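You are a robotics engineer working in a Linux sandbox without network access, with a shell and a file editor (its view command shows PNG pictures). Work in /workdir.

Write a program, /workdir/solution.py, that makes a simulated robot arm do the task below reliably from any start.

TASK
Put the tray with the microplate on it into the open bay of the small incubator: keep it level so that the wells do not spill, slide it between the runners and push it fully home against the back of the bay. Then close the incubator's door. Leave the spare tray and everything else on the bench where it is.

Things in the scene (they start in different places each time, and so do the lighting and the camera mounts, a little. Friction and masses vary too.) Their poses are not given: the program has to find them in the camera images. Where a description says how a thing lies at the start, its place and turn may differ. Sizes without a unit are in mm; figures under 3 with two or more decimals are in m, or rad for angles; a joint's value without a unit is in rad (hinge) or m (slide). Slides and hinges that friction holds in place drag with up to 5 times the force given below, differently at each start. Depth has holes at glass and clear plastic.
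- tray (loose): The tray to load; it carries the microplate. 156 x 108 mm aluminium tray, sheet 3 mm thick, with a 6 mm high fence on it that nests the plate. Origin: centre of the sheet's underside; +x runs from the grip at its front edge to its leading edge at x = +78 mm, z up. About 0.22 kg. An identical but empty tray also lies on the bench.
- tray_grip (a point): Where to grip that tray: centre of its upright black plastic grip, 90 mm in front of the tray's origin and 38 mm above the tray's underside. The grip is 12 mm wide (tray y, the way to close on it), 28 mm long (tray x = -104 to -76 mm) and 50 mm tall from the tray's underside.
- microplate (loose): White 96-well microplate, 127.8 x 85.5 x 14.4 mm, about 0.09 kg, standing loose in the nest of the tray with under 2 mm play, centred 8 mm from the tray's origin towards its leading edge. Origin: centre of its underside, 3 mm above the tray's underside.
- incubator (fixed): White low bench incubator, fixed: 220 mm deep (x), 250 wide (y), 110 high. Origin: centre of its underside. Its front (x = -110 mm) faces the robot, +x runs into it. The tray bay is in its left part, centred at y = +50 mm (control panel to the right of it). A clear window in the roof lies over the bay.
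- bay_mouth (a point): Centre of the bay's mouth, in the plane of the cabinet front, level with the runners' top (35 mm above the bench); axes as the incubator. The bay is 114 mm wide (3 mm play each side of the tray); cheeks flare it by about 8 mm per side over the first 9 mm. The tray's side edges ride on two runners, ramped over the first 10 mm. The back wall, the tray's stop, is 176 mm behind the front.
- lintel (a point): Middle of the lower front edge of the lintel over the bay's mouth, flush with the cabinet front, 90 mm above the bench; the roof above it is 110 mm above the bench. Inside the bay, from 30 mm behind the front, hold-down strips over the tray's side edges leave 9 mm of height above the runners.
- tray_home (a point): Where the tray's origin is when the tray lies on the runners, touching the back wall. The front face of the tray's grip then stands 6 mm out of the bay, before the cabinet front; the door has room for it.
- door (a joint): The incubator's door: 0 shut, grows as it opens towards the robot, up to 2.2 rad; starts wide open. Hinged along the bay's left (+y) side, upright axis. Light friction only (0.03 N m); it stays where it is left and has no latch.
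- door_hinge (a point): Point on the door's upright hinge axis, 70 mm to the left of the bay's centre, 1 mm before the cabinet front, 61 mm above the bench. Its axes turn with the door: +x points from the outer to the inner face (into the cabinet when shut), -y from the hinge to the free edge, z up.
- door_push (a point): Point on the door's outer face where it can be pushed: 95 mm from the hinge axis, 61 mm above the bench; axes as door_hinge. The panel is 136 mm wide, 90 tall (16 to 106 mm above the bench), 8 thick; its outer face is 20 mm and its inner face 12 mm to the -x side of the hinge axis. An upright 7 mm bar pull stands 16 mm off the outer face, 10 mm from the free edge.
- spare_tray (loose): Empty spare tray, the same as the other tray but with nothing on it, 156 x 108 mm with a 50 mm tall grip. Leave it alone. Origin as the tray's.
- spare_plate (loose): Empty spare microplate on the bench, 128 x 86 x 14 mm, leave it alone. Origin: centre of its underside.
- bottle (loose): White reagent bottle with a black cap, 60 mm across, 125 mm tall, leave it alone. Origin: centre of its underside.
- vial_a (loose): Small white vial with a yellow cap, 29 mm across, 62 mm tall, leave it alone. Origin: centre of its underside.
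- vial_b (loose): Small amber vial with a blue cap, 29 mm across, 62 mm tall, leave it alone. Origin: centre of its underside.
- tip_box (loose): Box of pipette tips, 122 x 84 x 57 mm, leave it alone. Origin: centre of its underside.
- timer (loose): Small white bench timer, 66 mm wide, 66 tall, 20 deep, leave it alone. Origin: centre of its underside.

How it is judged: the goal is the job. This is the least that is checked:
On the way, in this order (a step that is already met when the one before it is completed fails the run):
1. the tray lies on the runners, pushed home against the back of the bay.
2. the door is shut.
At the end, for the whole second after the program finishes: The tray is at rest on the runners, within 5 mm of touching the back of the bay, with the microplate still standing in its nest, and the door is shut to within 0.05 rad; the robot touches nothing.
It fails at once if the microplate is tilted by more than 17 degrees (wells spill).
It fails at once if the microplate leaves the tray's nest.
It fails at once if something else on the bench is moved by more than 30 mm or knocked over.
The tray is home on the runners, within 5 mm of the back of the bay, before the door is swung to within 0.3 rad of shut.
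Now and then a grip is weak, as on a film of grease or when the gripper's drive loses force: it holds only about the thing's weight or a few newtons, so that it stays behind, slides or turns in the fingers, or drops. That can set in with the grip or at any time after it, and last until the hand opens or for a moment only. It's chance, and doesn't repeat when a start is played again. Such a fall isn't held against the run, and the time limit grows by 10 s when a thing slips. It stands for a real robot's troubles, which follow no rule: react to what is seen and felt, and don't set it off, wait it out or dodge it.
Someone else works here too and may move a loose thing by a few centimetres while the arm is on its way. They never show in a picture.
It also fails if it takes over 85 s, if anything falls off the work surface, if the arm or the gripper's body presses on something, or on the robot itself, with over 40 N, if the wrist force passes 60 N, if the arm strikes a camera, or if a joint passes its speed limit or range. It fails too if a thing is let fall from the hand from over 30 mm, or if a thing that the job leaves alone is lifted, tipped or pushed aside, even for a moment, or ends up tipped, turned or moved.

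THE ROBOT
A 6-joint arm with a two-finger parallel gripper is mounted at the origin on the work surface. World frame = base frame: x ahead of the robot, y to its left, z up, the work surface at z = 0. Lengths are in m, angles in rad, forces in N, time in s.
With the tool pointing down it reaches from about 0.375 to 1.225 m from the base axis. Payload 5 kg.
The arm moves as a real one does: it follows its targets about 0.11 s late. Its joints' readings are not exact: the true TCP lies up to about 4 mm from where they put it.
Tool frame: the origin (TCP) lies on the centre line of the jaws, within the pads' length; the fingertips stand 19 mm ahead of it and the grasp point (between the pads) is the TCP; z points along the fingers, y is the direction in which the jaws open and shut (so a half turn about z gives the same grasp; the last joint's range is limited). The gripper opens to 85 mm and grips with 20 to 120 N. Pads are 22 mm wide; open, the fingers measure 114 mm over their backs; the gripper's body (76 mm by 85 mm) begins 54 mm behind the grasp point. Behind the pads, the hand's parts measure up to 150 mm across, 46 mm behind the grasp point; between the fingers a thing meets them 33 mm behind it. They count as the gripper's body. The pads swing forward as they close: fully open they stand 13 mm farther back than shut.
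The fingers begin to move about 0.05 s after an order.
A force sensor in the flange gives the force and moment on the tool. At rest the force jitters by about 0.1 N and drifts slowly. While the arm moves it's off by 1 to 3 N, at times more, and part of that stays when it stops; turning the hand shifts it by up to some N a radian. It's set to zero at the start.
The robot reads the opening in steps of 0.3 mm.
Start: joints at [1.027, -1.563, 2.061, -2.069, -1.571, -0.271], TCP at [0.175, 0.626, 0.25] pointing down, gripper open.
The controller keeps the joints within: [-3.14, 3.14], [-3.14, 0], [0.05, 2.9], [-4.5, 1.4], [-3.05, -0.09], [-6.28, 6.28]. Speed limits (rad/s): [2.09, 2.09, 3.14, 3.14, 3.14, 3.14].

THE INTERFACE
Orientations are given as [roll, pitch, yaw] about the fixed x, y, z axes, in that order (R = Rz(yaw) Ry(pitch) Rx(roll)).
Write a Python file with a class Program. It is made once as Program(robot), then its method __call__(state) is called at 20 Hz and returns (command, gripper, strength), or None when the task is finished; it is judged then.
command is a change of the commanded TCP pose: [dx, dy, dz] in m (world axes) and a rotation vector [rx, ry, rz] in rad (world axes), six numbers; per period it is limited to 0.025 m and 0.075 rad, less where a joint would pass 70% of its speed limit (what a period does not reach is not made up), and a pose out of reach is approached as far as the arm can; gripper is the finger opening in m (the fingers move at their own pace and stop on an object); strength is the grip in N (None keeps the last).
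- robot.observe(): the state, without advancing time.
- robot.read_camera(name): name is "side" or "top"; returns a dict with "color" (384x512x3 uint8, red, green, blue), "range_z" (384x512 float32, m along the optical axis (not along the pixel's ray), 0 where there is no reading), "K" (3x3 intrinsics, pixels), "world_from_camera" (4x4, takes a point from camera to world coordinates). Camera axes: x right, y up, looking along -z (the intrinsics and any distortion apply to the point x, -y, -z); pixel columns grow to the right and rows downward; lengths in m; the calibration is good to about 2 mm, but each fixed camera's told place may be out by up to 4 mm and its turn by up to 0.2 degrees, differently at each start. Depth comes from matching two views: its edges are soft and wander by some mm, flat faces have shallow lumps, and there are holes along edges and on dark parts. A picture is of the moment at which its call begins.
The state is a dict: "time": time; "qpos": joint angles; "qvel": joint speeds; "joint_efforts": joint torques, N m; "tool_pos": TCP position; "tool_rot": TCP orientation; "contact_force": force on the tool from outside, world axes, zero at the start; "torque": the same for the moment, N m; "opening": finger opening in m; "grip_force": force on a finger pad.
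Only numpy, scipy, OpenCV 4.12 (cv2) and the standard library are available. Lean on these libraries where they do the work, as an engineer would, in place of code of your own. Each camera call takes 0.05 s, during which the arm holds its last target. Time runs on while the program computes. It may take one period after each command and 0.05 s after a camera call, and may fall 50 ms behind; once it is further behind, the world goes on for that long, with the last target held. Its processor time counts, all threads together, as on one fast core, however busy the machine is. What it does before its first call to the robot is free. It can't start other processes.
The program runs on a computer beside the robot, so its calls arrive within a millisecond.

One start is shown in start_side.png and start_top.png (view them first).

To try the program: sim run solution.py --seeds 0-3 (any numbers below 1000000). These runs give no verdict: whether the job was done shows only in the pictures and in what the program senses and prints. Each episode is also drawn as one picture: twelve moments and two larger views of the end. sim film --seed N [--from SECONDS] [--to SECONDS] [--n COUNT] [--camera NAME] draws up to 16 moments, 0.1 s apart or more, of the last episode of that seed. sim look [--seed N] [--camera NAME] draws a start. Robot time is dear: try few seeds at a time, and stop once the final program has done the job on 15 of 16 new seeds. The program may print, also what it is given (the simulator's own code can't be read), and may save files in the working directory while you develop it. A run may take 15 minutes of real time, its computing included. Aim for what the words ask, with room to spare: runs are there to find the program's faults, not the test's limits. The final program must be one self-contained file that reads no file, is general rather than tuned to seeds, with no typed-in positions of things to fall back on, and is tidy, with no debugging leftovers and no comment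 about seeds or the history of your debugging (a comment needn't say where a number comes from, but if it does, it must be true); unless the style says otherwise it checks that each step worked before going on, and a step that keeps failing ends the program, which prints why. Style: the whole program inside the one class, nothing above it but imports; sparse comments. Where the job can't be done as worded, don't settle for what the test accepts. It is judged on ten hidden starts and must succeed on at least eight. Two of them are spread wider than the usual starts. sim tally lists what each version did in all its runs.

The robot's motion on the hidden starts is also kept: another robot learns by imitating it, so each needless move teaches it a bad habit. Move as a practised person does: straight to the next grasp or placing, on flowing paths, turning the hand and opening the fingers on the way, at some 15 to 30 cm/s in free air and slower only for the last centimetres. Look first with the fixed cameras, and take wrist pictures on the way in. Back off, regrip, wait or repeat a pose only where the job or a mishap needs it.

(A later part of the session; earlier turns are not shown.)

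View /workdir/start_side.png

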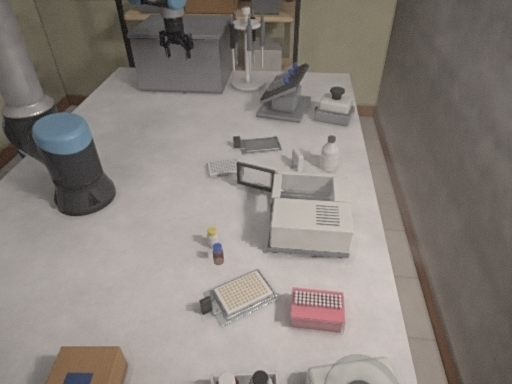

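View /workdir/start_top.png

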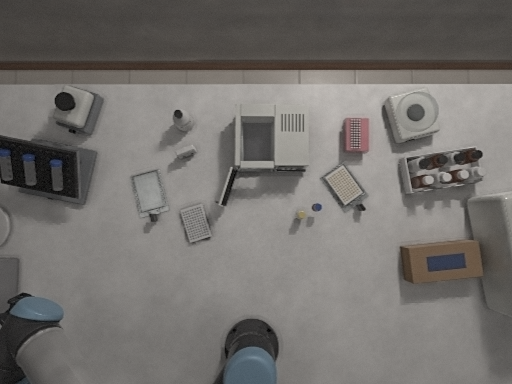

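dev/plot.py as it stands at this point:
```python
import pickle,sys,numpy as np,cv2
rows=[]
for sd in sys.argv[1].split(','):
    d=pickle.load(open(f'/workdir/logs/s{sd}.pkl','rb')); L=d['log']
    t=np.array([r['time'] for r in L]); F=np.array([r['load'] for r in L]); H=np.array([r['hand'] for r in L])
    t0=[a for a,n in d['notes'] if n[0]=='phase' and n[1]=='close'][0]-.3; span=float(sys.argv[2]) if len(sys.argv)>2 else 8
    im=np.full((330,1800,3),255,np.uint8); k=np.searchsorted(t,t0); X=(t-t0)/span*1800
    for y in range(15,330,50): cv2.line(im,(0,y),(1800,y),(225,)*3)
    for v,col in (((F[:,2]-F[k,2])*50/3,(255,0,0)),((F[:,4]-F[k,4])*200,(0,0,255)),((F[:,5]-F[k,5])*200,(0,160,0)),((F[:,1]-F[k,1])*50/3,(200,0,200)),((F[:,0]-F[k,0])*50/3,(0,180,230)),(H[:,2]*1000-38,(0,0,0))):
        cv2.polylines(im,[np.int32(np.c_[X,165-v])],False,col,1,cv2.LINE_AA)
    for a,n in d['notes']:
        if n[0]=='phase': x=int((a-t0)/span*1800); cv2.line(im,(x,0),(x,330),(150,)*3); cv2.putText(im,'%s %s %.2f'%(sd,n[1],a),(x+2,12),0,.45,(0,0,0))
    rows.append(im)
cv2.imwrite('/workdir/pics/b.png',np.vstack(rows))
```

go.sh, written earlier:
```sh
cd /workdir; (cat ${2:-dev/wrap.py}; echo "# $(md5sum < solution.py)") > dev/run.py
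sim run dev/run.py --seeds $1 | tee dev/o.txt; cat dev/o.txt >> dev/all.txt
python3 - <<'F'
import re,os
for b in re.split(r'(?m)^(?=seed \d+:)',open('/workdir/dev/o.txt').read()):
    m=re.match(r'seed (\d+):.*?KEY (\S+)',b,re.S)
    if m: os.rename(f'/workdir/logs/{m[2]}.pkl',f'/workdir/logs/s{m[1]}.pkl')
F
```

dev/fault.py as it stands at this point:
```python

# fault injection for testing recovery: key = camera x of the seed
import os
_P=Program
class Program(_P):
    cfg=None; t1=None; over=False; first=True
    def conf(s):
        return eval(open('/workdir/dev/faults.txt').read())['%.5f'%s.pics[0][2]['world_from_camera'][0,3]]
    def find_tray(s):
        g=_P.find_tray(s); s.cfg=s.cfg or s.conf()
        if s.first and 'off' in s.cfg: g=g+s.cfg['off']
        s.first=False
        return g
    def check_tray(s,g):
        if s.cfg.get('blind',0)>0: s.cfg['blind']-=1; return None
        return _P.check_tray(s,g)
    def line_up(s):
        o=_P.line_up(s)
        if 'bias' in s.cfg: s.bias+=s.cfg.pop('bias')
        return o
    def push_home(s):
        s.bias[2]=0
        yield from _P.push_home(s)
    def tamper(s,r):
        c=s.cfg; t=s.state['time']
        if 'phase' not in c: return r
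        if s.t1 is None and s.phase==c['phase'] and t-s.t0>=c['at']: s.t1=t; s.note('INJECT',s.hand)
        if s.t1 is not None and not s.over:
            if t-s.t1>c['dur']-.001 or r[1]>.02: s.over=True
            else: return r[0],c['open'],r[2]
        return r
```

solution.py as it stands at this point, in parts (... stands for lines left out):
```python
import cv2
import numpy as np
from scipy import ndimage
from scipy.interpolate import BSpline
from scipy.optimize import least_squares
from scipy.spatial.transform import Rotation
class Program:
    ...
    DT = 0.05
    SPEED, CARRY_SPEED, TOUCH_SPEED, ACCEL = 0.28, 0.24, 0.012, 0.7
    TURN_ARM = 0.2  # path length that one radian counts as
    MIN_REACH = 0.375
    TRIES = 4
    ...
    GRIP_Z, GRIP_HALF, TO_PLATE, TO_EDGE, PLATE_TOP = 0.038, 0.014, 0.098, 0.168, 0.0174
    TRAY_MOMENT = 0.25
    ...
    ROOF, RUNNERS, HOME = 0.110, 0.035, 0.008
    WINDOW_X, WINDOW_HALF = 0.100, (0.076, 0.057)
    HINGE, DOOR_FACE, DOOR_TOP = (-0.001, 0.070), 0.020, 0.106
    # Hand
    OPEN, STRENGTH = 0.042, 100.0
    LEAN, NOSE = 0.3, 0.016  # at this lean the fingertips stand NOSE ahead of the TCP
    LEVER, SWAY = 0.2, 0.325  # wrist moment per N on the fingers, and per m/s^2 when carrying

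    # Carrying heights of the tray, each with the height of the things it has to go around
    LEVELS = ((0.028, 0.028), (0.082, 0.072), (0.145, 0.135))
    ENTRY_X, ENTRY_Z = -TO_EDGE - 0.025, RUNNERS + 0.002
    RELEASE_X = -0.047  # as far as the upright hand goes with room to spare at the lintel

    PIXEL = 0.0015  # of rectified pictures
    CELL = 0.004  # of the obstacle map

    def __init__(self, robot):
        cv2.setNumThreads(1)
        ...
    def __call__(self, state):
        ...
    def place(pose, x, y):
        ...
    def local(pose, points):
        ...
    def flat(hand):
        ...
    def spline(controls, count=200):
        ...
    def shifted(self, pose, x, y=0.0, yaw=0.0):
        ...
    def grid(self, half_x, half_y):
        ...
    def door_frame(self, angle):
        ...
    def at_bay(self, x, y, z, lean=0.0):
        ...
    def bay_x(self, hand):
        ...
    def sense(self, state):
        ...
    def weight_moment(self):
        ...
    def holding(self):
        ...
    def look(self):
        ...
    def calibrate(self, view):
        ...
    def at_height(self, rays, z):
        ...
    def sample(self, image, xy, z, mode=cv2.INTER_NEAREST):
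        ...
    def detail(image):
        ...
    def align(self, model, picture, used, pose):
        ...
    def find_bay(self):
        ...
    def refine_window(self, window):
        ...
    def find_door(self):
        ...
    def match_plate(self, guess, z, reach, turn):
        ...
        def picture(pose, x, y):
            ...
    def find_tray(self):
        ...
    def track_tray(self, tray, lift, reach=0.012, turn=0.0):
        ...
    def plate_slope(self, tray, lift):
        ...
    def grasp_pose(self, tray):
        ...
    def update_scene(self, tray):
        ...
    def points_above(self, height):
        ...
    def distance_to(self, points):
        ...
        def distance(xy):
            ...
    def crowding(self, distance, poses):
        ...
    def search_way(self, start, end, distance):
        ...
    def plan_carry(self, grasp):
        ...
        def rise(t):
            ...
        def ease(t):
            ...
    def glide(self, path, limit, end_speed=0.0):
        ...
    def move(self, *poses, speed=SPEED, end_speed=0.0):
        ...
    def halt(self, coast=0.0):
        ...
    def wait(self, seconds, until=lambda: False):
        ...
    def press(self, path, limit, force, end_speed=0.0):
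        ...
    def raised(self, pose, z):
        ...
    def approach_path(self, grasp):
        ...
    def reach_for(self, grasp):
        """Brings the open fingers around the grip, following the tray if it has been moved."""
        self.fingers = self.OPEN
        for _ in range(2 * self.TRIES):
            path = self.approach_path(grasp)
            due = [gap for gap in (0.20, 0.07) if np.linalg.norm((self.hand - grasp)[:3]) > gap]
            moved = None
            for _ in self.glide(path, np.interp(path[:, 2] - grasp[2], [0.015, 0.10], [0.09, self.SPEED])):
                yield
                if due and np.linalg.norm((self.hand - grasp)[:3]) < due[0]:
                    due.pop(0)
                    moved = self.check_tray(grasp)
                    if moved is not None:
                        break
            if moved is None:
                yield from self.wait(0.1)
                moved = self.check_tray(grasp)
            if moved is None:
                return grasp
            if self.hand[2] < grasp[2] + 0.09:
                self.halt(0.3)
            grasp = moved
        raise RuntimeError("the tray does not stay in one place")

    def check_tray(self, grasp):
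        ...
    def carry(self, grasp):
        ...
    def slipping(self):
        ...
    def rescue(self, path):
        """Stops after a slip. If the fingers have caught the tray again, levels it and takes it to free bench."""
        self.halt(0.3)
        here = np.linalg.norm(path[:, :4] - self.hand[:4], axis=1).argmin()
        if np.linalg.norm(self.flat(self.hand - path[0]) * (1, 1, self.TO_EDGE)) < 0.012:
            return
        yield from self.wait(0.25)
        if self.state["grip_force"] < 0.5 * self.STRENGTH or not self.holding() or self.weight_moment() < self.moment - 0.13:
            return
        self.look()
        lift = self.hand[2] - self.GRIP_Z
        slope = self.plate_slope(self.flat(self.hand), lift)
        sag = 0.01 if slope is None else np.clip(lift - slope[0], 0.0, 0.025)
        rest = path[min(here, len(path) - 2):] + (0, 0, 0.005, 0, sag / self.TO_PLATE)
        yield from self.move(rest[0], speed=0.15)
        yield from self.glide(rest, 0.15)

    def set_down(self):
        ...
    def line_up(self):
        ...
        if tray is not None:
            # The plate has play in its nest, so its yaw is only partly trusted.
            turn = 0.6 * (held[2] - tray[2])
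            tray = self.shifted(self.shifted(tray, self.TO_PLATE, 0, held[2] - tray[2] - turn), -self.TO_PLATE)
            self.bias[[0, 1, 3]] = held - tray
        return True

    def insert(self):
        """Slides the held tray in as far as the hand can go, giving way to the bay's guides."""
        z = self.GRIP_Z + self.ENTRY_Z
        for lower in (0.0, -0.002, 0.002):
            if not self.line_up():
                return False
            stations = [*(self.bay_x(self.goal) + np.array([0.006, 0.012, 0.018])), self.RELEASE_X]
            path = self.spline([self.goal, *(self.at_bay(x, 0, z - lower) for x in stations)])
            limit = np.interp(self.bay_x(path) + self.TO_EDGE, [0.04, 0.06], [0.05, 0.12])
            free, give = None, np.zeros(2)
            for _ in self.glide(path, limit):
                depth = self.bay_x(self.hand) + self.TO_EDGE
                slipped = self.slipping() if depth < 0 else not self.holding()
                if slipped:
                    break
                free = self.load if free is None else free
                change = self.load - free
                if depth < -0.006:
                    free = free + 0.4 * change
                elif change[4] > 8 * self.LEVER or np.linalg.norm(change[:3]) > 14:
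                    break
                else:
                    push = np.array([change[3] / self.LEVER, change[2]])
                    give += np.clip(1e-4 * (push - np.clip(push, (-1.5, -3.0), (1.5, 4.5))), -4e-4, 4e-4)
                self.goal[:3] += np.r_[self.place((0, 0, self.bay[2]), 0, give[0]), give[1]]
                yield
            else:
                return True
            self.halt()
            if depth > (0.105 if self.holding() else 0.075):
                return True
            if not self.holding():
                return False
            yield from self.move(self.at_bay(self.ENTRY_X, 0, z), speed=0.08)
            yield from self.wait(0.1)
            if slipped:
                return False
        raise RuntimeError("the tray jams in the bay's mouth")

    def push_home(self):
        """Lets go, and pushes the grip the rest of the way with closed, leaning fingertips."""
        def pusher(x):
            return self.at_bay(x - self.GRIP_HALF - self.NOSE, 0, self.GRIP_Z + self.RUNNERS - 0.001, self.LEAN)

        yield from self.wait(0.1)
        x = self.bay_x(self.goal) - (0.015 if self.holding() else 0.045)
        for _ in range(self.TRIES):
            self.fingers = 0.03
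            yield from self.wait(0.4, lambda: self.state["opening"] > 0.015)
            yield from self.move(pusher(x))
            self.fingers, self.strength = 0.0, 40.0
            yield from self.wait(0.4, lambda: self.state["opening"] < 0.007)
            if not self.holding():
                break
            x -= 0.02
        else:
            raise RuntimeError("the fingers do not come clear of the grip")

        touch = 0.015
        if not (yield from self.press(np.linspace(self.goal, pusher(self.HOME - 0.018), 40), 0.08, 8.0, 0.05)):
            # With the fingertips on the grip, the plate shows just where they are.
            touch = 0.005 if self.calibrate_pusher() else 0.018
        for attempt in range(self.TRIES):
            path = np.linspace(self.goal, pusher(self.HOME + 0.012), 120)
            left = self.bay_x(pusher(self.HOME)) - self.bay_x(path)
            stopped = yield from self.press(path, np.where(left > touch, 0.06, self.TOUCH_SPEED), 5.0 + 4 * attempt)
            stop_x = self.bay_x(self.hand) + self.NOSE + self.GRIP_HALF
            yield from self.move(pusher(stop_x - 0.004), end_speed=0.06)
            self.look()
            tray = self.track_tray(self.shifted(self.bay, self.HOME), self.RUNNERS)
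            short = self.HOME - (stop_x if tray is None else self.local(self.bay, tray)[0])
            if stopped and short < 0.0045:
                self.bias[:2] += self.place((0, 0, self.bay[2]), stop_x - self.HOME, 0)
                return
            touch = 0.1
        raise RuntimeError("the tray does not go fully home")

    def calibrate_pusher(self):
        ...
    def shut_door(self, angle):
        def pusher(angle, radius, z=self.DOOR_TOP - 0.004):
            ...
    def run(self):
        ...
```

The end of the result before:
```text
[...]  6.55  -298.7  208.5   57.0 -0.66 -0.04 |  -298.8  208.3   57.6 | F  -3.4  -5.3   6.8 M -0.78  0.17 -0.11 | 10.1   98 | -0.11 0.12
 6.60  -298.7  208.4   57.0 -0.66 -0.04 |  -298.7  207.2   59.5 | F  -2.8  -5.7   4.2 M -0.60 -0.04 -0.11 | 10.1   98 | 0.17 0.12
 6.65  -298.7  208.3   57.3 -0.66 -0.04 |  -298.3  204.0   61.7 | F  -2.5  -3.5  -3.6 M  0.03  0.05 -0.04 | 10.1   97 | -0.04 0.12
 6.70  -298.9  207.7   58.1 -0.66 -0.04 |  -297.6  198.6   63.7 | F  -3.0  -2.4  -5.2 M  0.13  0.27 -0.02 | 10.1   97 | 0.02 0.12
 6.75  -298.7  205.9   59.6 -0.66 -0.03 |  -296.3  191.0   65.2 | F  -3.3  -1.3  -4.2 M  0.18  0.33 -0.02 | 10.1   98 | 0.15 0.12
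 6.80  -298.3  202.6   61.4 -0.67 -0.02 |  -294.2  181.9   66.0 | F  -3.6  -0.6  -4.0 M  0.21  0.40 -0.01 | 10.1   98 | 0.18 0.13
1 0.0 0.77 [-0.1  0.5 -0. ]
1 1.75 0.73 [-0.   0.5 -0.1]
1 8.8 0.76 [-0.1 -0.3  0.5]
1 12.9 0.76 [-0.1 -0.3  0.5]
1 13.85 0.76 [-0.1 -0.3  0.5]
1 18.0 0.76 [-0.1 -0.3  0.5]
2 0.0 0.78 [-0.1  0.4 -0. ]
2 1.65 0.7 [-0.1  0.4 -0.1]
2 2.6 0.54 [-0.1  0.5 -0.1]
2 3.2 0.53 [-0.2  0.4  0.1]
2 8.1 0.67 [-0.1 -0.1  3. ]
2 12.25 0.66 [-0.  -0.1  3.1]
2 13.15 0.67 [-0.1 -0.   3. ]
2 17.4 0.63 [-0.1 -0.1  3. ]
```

```bash
cd /workdir; python3 - <<'E'
s=open('solution.py').read()
def rep(a,b):
    global s
    assert s.count(a)==1,(s.count(a),a)
    s=s.replace(a,b)
rep("RUNNERS + 0.002\n","RUNNERS + 0.0032\n")
s=s.replace("self.halt(0.3)","self.halt(0.5)")
a=s.index("    def insert(self)"); b=s.index("    def push_home")
s=s[:a]+'''    def insert(self):
        """Slides the held tray in as far as the hand can go; false if it slips first."""
        z = self.GRIP_Z + self.ENTRY_Z
        trim = np.zeros(2)  # sideways and up, as learned from the bay's guides
        for _ in range(self.TRIES):
            if not self.line_up():
                return False
            stations = [*(self.bay_x(self.goal) + np.array([0.006, 0.012, 0.018])), self.RELEASE_X]
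            path = self.spline([self.goal, *(self.at_bay(x, trim[0], z + trim[1]) for x in stations)])
            free, give = self.load, np.zeros(2)
            for _ in self.glide(path, np.interp(self.bay_x(path) + self.TO_EDGE, [0.04, 0.06], [0.05, 0.12])):
                depth = self.bay_x(self.hand) + self.TO_EDGE
                change = self.load - free
                push = np.array([change[3] / self.LEVER, change[2]])
                slipped = self.slipping() if depth < 0 else not self.holding()
                if slipped or change[4] > 8 * self.LEVER or np.linalg.norm(change[:3]) > 14:
                    break
                if depth < -0.006:
                    free = free + 0.4 * change
                else:
                    give += np.clip(1e-4 * (push - np.clip(push, (-1.5, -3.0), (1.5, 4.5))), -4e-4, 4e-4)
                self.goal[:3] += np.r_[self.place((0, 0, self.bay[2]), 0, give[0]), give[1]]
                yield
            else:
                return True
            self.halt()
            if depth > (0.105 if self.holding() else 0.075):
                return True
            if not self.holding():
                return False
            # Near the mouth it is a cheek or the runners that stop the tray, farther in the hold-down strips.
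            trim += give + (np.clip(0.001 * push[0], -0.002, 0.002), 0.0015 if depth < 0.02 else -0.002)
            yield from self.move(self.at_bay(self.ENTRY_X, trim[0], z + trim[1]), speed=0.08)
            yield from self.wait(0.1)
            if slipped:
                return False
        raise RuntimeError("the tray jams in the bay's mouth")

'''+s[b:]
rep("        touch = 0.015\n","        touch = np.inf\n")
rep("            touch = 0.1\n","            touch = np.inf\n")
open('solution.py','w').write(s)
E
cat > dev/faults.txt <<'E'
{'0.42881':dict(bias=(0,.005,-.004,0,0)),
 '0.41719':dict(bias=(0,-.002,.004,0,0))}
E
sed -i "s/if 'bias' in s.cfg: s.bias+=s.cfg.pop('bias')/if 'bias' in s.cfg: s.bias[2]=0; s.bias+=s.cfg['bias']/" dev/fault.py; cat dev/wrap.py dev/fault.py > dev/wrapf.py
bash dev/go.sh 5,7 dev/wrapf.py; python3 dev/plot.py 5,7 11
```

View /workdir/solution.py [400,680]

```text
seed 5: ran (20.05 s)
  peaks (forces smoothed over 0.04 s; joint_speed as a share of its limit): {'wrist_N': 16.09, 'joint_speed': 0.38}
  printed:
    0.00   door 1.73
    0.00   slope 10.0 [-0.5  0.6]
    0.00 phase reach_for [ 0.4128 -0.3353  0.038  -0.4774  0.    ]
    3.65   track check_tray 0.58 [-0.1  0.5 -0.2]
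    4.50   track check_tray 0.7 [-0.  -0.5  0.2]
    5.15   track check_tray 0.69 [-0.  -0.4  0.2]
    5.15 phase carry [ 0.4128 -0.3353  0.038  -0.4774  0.    ]
    5.45   way None
    5.60   way 0.4144
    8.00 phase insert
    8.00   slope 38.2 [38.4 -1.4]
    8.00   track line_up 0.64 [ 2.5 -2.1 -0.4]
    9.50   slope 35.4 [34.1 -0.9]
    9.50   track line_up 0.65 [ 2.5 -2.  -0.6]
    11.75 phase push_home
    13.60   press False x -44.7831
    13.60   track calibrate_pusher 0.59 [-5.1  2.4 -0. ]
    14.45   press True x -21.9191
    14.60   track push_home 0.67 [-0.4  2.2 -0.1]
    14.60 phase shut_door 1.73
    18.05   press True x -36.5277
    18.70   door -0.04
    KEY 0.42881
seed 7: ran (15.8 s)
  peaks (forces smoothed over 0.04 s; joint_speed as a share of its limit): {'wrist_N': 16.01, 'joint_speed': 0.39}
  printed:
    0.00   door 1.94
    0.00   slope 10.0 [0.2 0.3]
    0.00 phase reach_for [0.3412 0.3477 0.038  0.346  0.    ]
    1.20   track check_tray 0.76 [0.  0.1 0. ]
    2.00   track check_tray 0.75 [0. 0. 0.]
    2.65   track check_tray 0.74 [-0. -0.  0.]
    2.65 phase carry [0.3412 0.3477 0.038  0.346  0.    ]
    2.95   way 0.4344
    5.20 phase insert
    5.20   slope 38.0 [38.  -1.8]
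    5.20   track line_up 0.67 [ 0.5 -3.5 -0.3]
    7.45 phase push_home
    9.30   press False x -44.7927
    9.30   track calibrate_pusher 0.65 [-7.2 -2.8  0.6]
    9.95   press True x -24.957
    10.10   track push_home 0.65 [-3.6 -2.2  1.2]
    10.10 phase shut_door 1.94
    13.80   press True x -35.4718
    14.45   door -0.01
    KEY 0.41719
seed 5 drawn, picture: /workdir/pics/film_31_5.png
seed 7 drawn, picture: /workdir/pics/film_31_7.png
2 run
Traceback (most recent call last):
  File "/workdir/dev/plot.py", line 6, in <module>
    t0=[a for a,n in d['notes'] if n[0]=='phase' and n[1]=='close'][0]-.3; span=float(sys.argv[2]) if len(sys.argv)>2 else 8
       ~~~~~~~~~~~~~~~~~~~~~~~~~~~~~~~~~~~~~~~~~~~~~~~~~~~~~~~~~~~~^^^
IndexError: list index out of range
```

```text
   400	        bend = np.linalg.norm(np.diff(steps / lengths[:, None], axis=0), axis=1) / lengths[1:]
   401	        cap = np.minimum(limit, np.r_[np.inf, np.maximum(np.sqrt(self.ACCEL / (bend + 1e-6)), 0.04), end_speed])
   402	        cap = np.sqrt(np.minimum.accumulate((cap ** 2 + 2 * self.ACCEL * s)[::-1])[::-1] - 2 * self.ACCEL * s + 1e-12)
   403	        done = 0.0
   404	        while done < s[-1]:
   405	            # A picture takes a period of its own, which is made up here.
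   406	            for _ in range(10 if self.looked else 5):
   407	                self.speed = min(self.speed + self.ACCEL * self.DT / 5, max(np.interp(done, s, cap), 0.01))
   408	                done += self.speed * self.DT / 5
   409	            self.goal = np.array([np.interp(done, s, column) for column in path.T])
   410	            yield max(s[-1] - done, 0.0)
   411	        self.speed = min(self.speed, end_speed)
   412	
   413	    def move(self, *poses, speed=SPEED, end_speed=0.0):
   414	        yield from self.glide(self.spline([self.goal, *poses]), speed, end_speed)
   415	
   416	    def halt(self, coast=0.0):
   417	        """Takes back the goal's lead over the hand, but for a share to slow down in."""
   418	        self.goal, self.speed = self.hand + coast * (self.sent - self.hand), 0.0
   419	
   420	    def wait(self, seconds, until=lambda: False):
   421	        for _ in range(round(seconds / self.DT)):
   422	            if until():
   423	                return
   424	            yield
   425	
   426	    def press(self, path, limit, force, end_speed=0.0):
   427	        """Follows a path until the fingers meet resistance; tells whether they did."""
   428	        free = self.load
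   429	        for _ in self.glide(path, limit, end_speed):
   430	            change = self.load - free
   431	            allowed = force + 60 * self.speed  # a light thing met at speed gives a brief knock
   432	            if np.hypot(change[3], change[4]) > allowed * self.LEVER or change[2] > allowed + 4:
   433	                self.halt()
   434	                return True
   435	            if self.speed > 2 * self.TOUCH_SPEED:
   436	                free = free + 0.25 * change
   437	            yield
   438	        return False
   439	
   440	    def raised(self, pose, z):
   441	        return np.r_[pose[:2], z, pose[3:]]
   442	
   443	    # ---- Taking the tray
   444	
   445	    def approach_path(self, grasp):
   446	        start = self.goal
   447	        offset = np.hypot(*(grasp - start)[:2])
   448	        above = self.raised(grasp, grasp[2] + 0.045)
   449	        if offset < 0.012 and abs(grasp[3] - start[3]) < 0.3:
   450	            return self.spline([start, self.raised(grasp, min(start[2], above[2])), grasp])
   451	        top = 0.17 if offset > 0.07 else max(start[2], above[2] + 0.015)
   452	        over = self.raised(grasp, top)
   453	        controls = [start]
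   454	        if start[2] < top - 0.01:
   455	            controls += [self.raised(start, top - 0.015), self.raised(start, top)]
   456	        if offset > 0.15:
   457	            middle = (controls[-1] + over) / 2
   458	            middle[:2] *= max(1.0, min(0.5, np.hypot(*grasp[:2])) / np.hypot(*middle[:2]))
   459	            controls += [middle, over + (middle - over) * min(0.5, 0.18 / offset)]
   460	        return self.spline([*controls, over, (over + above) / 2, above, grasp])
   461	
   462	    def reach_for(self, grasp):
   463	        """Brings the open fingers around the grip, following the tray if it has been moved."""
   464	        self.fingers = self.OPEN
   465	        for _ in range(2 * self.TRIES):
   466	            path = self.approach_path(grasp)
   467	            due = [gap for gap in (0.20, 0.07) if np.linalg.norm((self.hand - grasp)[:3]) > gap]
   468	            moved = None
   469	            for _ in self.glide(path, np.interp(path[:, 2] - grasp[2], [0.015, 0.10], [0.09, self.SPEED])):
   470	                yield
   471	                if due and np.linalg.norm((self.hand - grasp)[:3]) < due[0]:
   472	                    due.pop(0)
   473	                    moved = self.check_tray(grasp)
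   474	                    if moved is not None:
   475	                        break
   476	            if moved is None:
   477	                yield from self.wait(0.1)
   478	                moved = self.check_tray(grasp)
   479	            if moved is None:
   480	                return grasp
   481	            if self.hand[2] < grasp[2] + 0.09:
   482	                self.halt(0.5)
   483	            grasp = moved
   484	        raise RuntimeError("the tray does not stay in one place")
   485	
   486	    def check_tray(self, grasp):
   487	        """Looks at the tray; gives a new grasp if it no longer lies as it did."""
   488	        self.look()
   489	        lift = grasp[2] - self.GRIP_Z + self.TO_PLATE * grasp[4]
   490	        tray = self.track_tray(self.flat(grasp), lift, 0.06, 0.32)
   491	        if tray is None:
   492	            return None
   493	        moved = self.grasp_pose(tray)
   494	        if np.hypot(*(moved - grasp)[:2]) < 0.004 and abs(moved[3] - grasp[3]) < 0.05:
   495	            return None
   496	        self.update_scene(tray)
   497	        return moved
   498	
   499	    def carry(self, grasp):
   500	        """Grips the tray and brings it before the bay; false if the grip misses or slips."""
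   501	        self.moment = self.load[4] + self.TRAY_MOMENT
   502	        self.fingers, self.strength = 0.0, self.STRENGTH
   503	        yield
   504	        self.update_scene(self.flat(grasp))
   505	        yield
   506	        x, y = self.local(self.bay, self.place(self.flat(grasp), self.TO_EDGE, 0))
   507	        in_mouth = x > 0 and abs(y) < 0.015
   508	        if in_mouth:
   509	            path = np.linspace(grasp, np.r_[grasp[:2], self.GRIP_Z + self.ENTRY_Z, grasp[3], 0], 20)
   510	        else:
   511	            path = yield from self.plan_carry(grasp)
   512	        yield from self.wait(0.4, lambda: self.state["opening"] < 0.012)
   513	        if not self.holding():
   514	            return False
   515	        self.doubts = 0
   516	        for _ in self.glide(path, 0.05 if in_mouth else self.CARRY_SPEED):
   517	            if not in_mouth and self.hand[2] > grasp[2] + 0.004 and self.slipping():
   518	                yield from self.rescue(path)
   519	                return False
   520	            yield
   521	        return True
   522	
   523	    def slipping(self):
   524	        """A tray that turns in the fingers or leaves them stops loading the wrist."""
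   525	        change = self.weight_moment() - self.moment
   526	        if change > -0.13:
   527	            self.moment += 0.15 * min(change, 0.1)
   528	            self.doubts = 0
   529	        else:
   530	            self.doubts += 1
   531	        return self.doubts >= 2 or self.state["grip_force"] < 0.5 * self.STRENGTH or not self.holding()
   532	
   533	    def rescue(self, path):
   534	        """Stops after a slip. If the fingers have caught the tray again, levels it and takes it to free bench."""
   535	        self.halt(0.5)
   536	        here = np.linalg.norm(path[:, :4] - self.hand[:4], axis=1).argmin()
   537	        if np.linalg.norm(self.flat(self.hand - path[0]) * (1, 1, self.TO_EDGE)) < 0.012:
   538	            return
   539	        yield from self.wait(0.25)
   540	        if self.state["grip_force"] < 0.5 * self.STRENGTH or not self.holding() or self.weight_moment() < self.moment - 0.13:
   541	            return
   542	        self.look()
   543	        lift = self.hand[2] - self.GRIP_Z
   544	        slope = self.plate_slope(self.flat(self.hand), lift)
   545	        sag = 0.01 if slope is None else np.clip(lift - slope[0], 0.0, 0.025)
   546	        rest = path[min(here, len(path) - 2):] + (0, 0, 0.005, 0, sag / self.TO_PLATE)
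   547	        yield from self.move(rest[0], speed=0.15)
   548	        yield from self.glide(rest, 0.15)
   549	
   550	    def set_down(self):
   551	        """After a mishap, lets the tray down gently, opens the fingers and finds a new grasp."""
   552	        if self.holding():
   553	            path = np.linspace(self.goal, self.raised(self.goal, self.GRIP_Z + 0.002), 30)
   554	            free = self.load[2]
   555	            for _ in self.glide(path, np.interp(path[:, 2] - self.GRIP_Z, [0.022, 0.04], [0.025, 0.08])):
   556	                if self.load[2] - free > 13:
   557	                    self.halt()
   558	                    break
   559	                yield
   560	            yield from self.wait(0.1)
   561	        in_fingers = self.holding()
   562	        self.fingers = self.OPEN
   563	        yield from self.wait(0.3)
   564	        self.look()
   565	        slope = self.plate_slope(self.flat(self.hand), 0.02)
   566	        tray = self.track_tray(self.flat(self.hand), 0.0 if slope is None else max(slope[0], 0.0), 0.06, 0.32)
   567	        if tray is None and in_fingers:
   568	            return self.goal
   569	        if tray is None:
   570	            aside = self.shifted((0, 0, 0.7 if self.hand[1] < 0.1 else -0.7), *self.hand[:2])
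   571	            yield from self.move(self.raised(self.goal, 0.15), self.raised(self.goal, 0.22), np.r_[aside[:2], 0.24, self.goal[3], 0])
   572	            yield from self.wait(0.15)
   573	            self.look()
   574	            tray = self.find_tray()
   575	        if tray is None:
   576	            raise RuntimeError("the tray was dropped and cannot be found")
   577	        return self.grasp_pose(tray)
   578	
   579	    # ---- Loading the bay
   580	
   581	    def line_up(self):
   582	        """Measures where the held tray is, seen against the bay; false if it has shifted in the fingers."""
   583	        self.look()
   584	        held, lift = self.flat(self.hand), self.hand[2] - self.GRIP_Z
   585	        slope = self.plate_slope(held, lift)
   586	        if slope is not None and abs(slope[0] - lift) > 0.004:
   587	            return False
   588	        tray = self.track_tray(held, lift, 0.024, 0.08)
   589	        if tray is not None:
   590	            # The plate has play in its nest, so its yaw is only partly trusted.
   591	            turn = 0.6 * (held[2] - tray[2])
   592	            tray = self.shifted(self.shifted(tray, self.TO_PLATE, 0, held[2] - tray[2] - turn), -self.TO_PLATE)
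   593	            self.bias[[0, 1, 3]] = held - tray
   594	        return True
   595	
   596	    def insert(self):
   597	        """Slides the held tray in as far as the hand can go; false if it slips first."""
   598	        z = self.GRIP_Z + self.ENTRY_Z
   599	        trim = np.zeros(2)  # sideways and up, as learned from the bay's guides
   600	        for _ in range(self.TRIES):
   601	            if not self.line_up():
   602	                return False
   603	            stations = [*(self.bay_x(self.goal) + np.array([0.006, 0.012, 0.018])), self.RELEASE_X]
   604	            path = self.spline([self.goal, *(self.at_bay(x, trim[0], z + trim[1]) for x in stations)])
   605	            free, give = self.load, np.zeros(2)
   606	            for _ in self.glide(path, np.interp(self.bay_x(path) + self.TO_EDGE, [0.04, 0.06], [0.05, 0.12])):
   607	                depth = self.bay_x(self.hand) + self.TO_EDGE
   608	                change = self.load - free
   609	                push = np.array([change[3] / self.LEVER, change[2]])
   610	                slipped = self.slipping() if depth < 0 else not self.holding()
   611	                if slipped or change[4] > 8 * self.LEVER or np.linalg.norm(change[:3]) > 14:
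   612	                    break
   613	                if depth < -0.006:
   614	                    free = free + 0.4 * change
   615	                else:
   616	                    give += np.clip(1e-4 * (push - np.clip(push, (-1.5, -3.0), (1.5, 4.5))), -4e-4, 4e-4)
   617	                self.goal[:3] += np.r_[self.place((0, 0, self.bay[2]), 0, give[0]), give[1]]
   618	                yield
   619	            else:
   620	                return True
   621	            self.halt()
   622	            if depth > (0.105 if self.holding() else 0.075):
   623	                return True
   624	            if not self.holding():
   625	                return False
   626	            # Near the mouth it is a cheek or the runners that stop the tray, farther in the hold-down strips.
   627	            trim += give + (np.clip(0.001 * push[0], -0.002, 0.002), 0.0015 if depth < 0.02 else -0.002)
   628	            yield from self.move(self.at_bay(self.ENTRY_X, trim[0], z + trim[1]), speed=0.08)
   629	            yield from self.wait(0.1)
   630	            if slipped:
   631	                return False
   632	        raise RuntimeError("the tray jams in the bay's mouth")
   633	
   634	    def push_home(self):
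   635	        """Lets go, and pushes the grip the rest of the way with closed, leaning fingertips."""
   636	        def pusher(x):
   637	            return self.at_bay(x - self.GRIP_HALF - self.NOSE, 0, self.GRIP_Z + self.RUNNERS - 0.001, self.LEAN)
   638	
   639	        yield from self.wait(0.1)
   640	        x = self.bay_x(self.goal) - (0.015 if self.holding() else 0.045)
   641	        for _ in range(self.TRIES):
   642	            self.fingers = 0.03
   643	            yield from self.wait(0.4, lambda: self.state["opening"] > 0.015)
   644	            yield from self.move(pusher(x))
   645	            self.fingers, self.strength = 0.0, 40.0
   646	            yield from self.wait(0.4, lambda: self.state["opening"] < 0.007)
   647	            if not self.holding():
   648	                break
   649	            x -= 0.02
   650	        else:
   651	            raise RuntimeError("the fingers do not come clear of the grip")
   652	
   653	        touch = np.inf
   654	        if not (yield from self.press(np.linspace(self.goal, pusher(self.HOME - 0.018), 40), 0.08, 8.0, 0.05)):
   655	            # With the fingertips on the grip, the plate shows just where they are.
   656	            touch = 0.005 if self.calibrate_pusher() else 0.018
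   657	        for attempt in range(self.TRIES):
   658	            path = np.linspace(self.goal, pusher(self.HOME + 0.012), 120)
   659	            left = self.bay_x(pusher(self.HOME)) - self.bay_x(path)
   660	            stopped = yield from self.press(path, np.where(left > touch, 0.06, self.TOUCH_SPEED), 5.0 + 4 * attempt)
   661	            stop_x = self.bay_x(self.hand) + self.NOSE + self.GRIP_HALF
   662	            yield from self.move(pusher(stop_x - 0.004), end_speed=0.06)
   663	            self.look()
   664	            tray = self.track_tray(self.shifted(self.bay, self.HOME), self.RUNNERS)
   665	            short = self.HOME - (stop_x if tray is None else self.local(self.bay, tray)[0])
   666	            if stopped and short < 0.0045:
   667	                self.bias[:2] += self.place((0, 0, self.bay[2]), stop_x - self.HOME, 0)
   668	                return
   669	            touch = np.inf
   670	        raise RuntimeError("the tray does not go fully home")
   671	
   672	    def calibrate_pusher(self):
   673	        self.look()
   674	        x = self.bay_x(self.hand) + self.NOSE + self.GRIP_HALF
   675	        tray = self.track_tray(self.shifted(self.bay, x), self.RUNNERS, 0.015)
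   676	        if tray is not None:
   677	            self.bias[:2] += self.place((0, 0, self.bay[2]), x - self.local(self.bay, tray)[0], 0)
   678	        return tray is not None
   679	
   680	    # ---- Shutting the door
[739 lines total]
```

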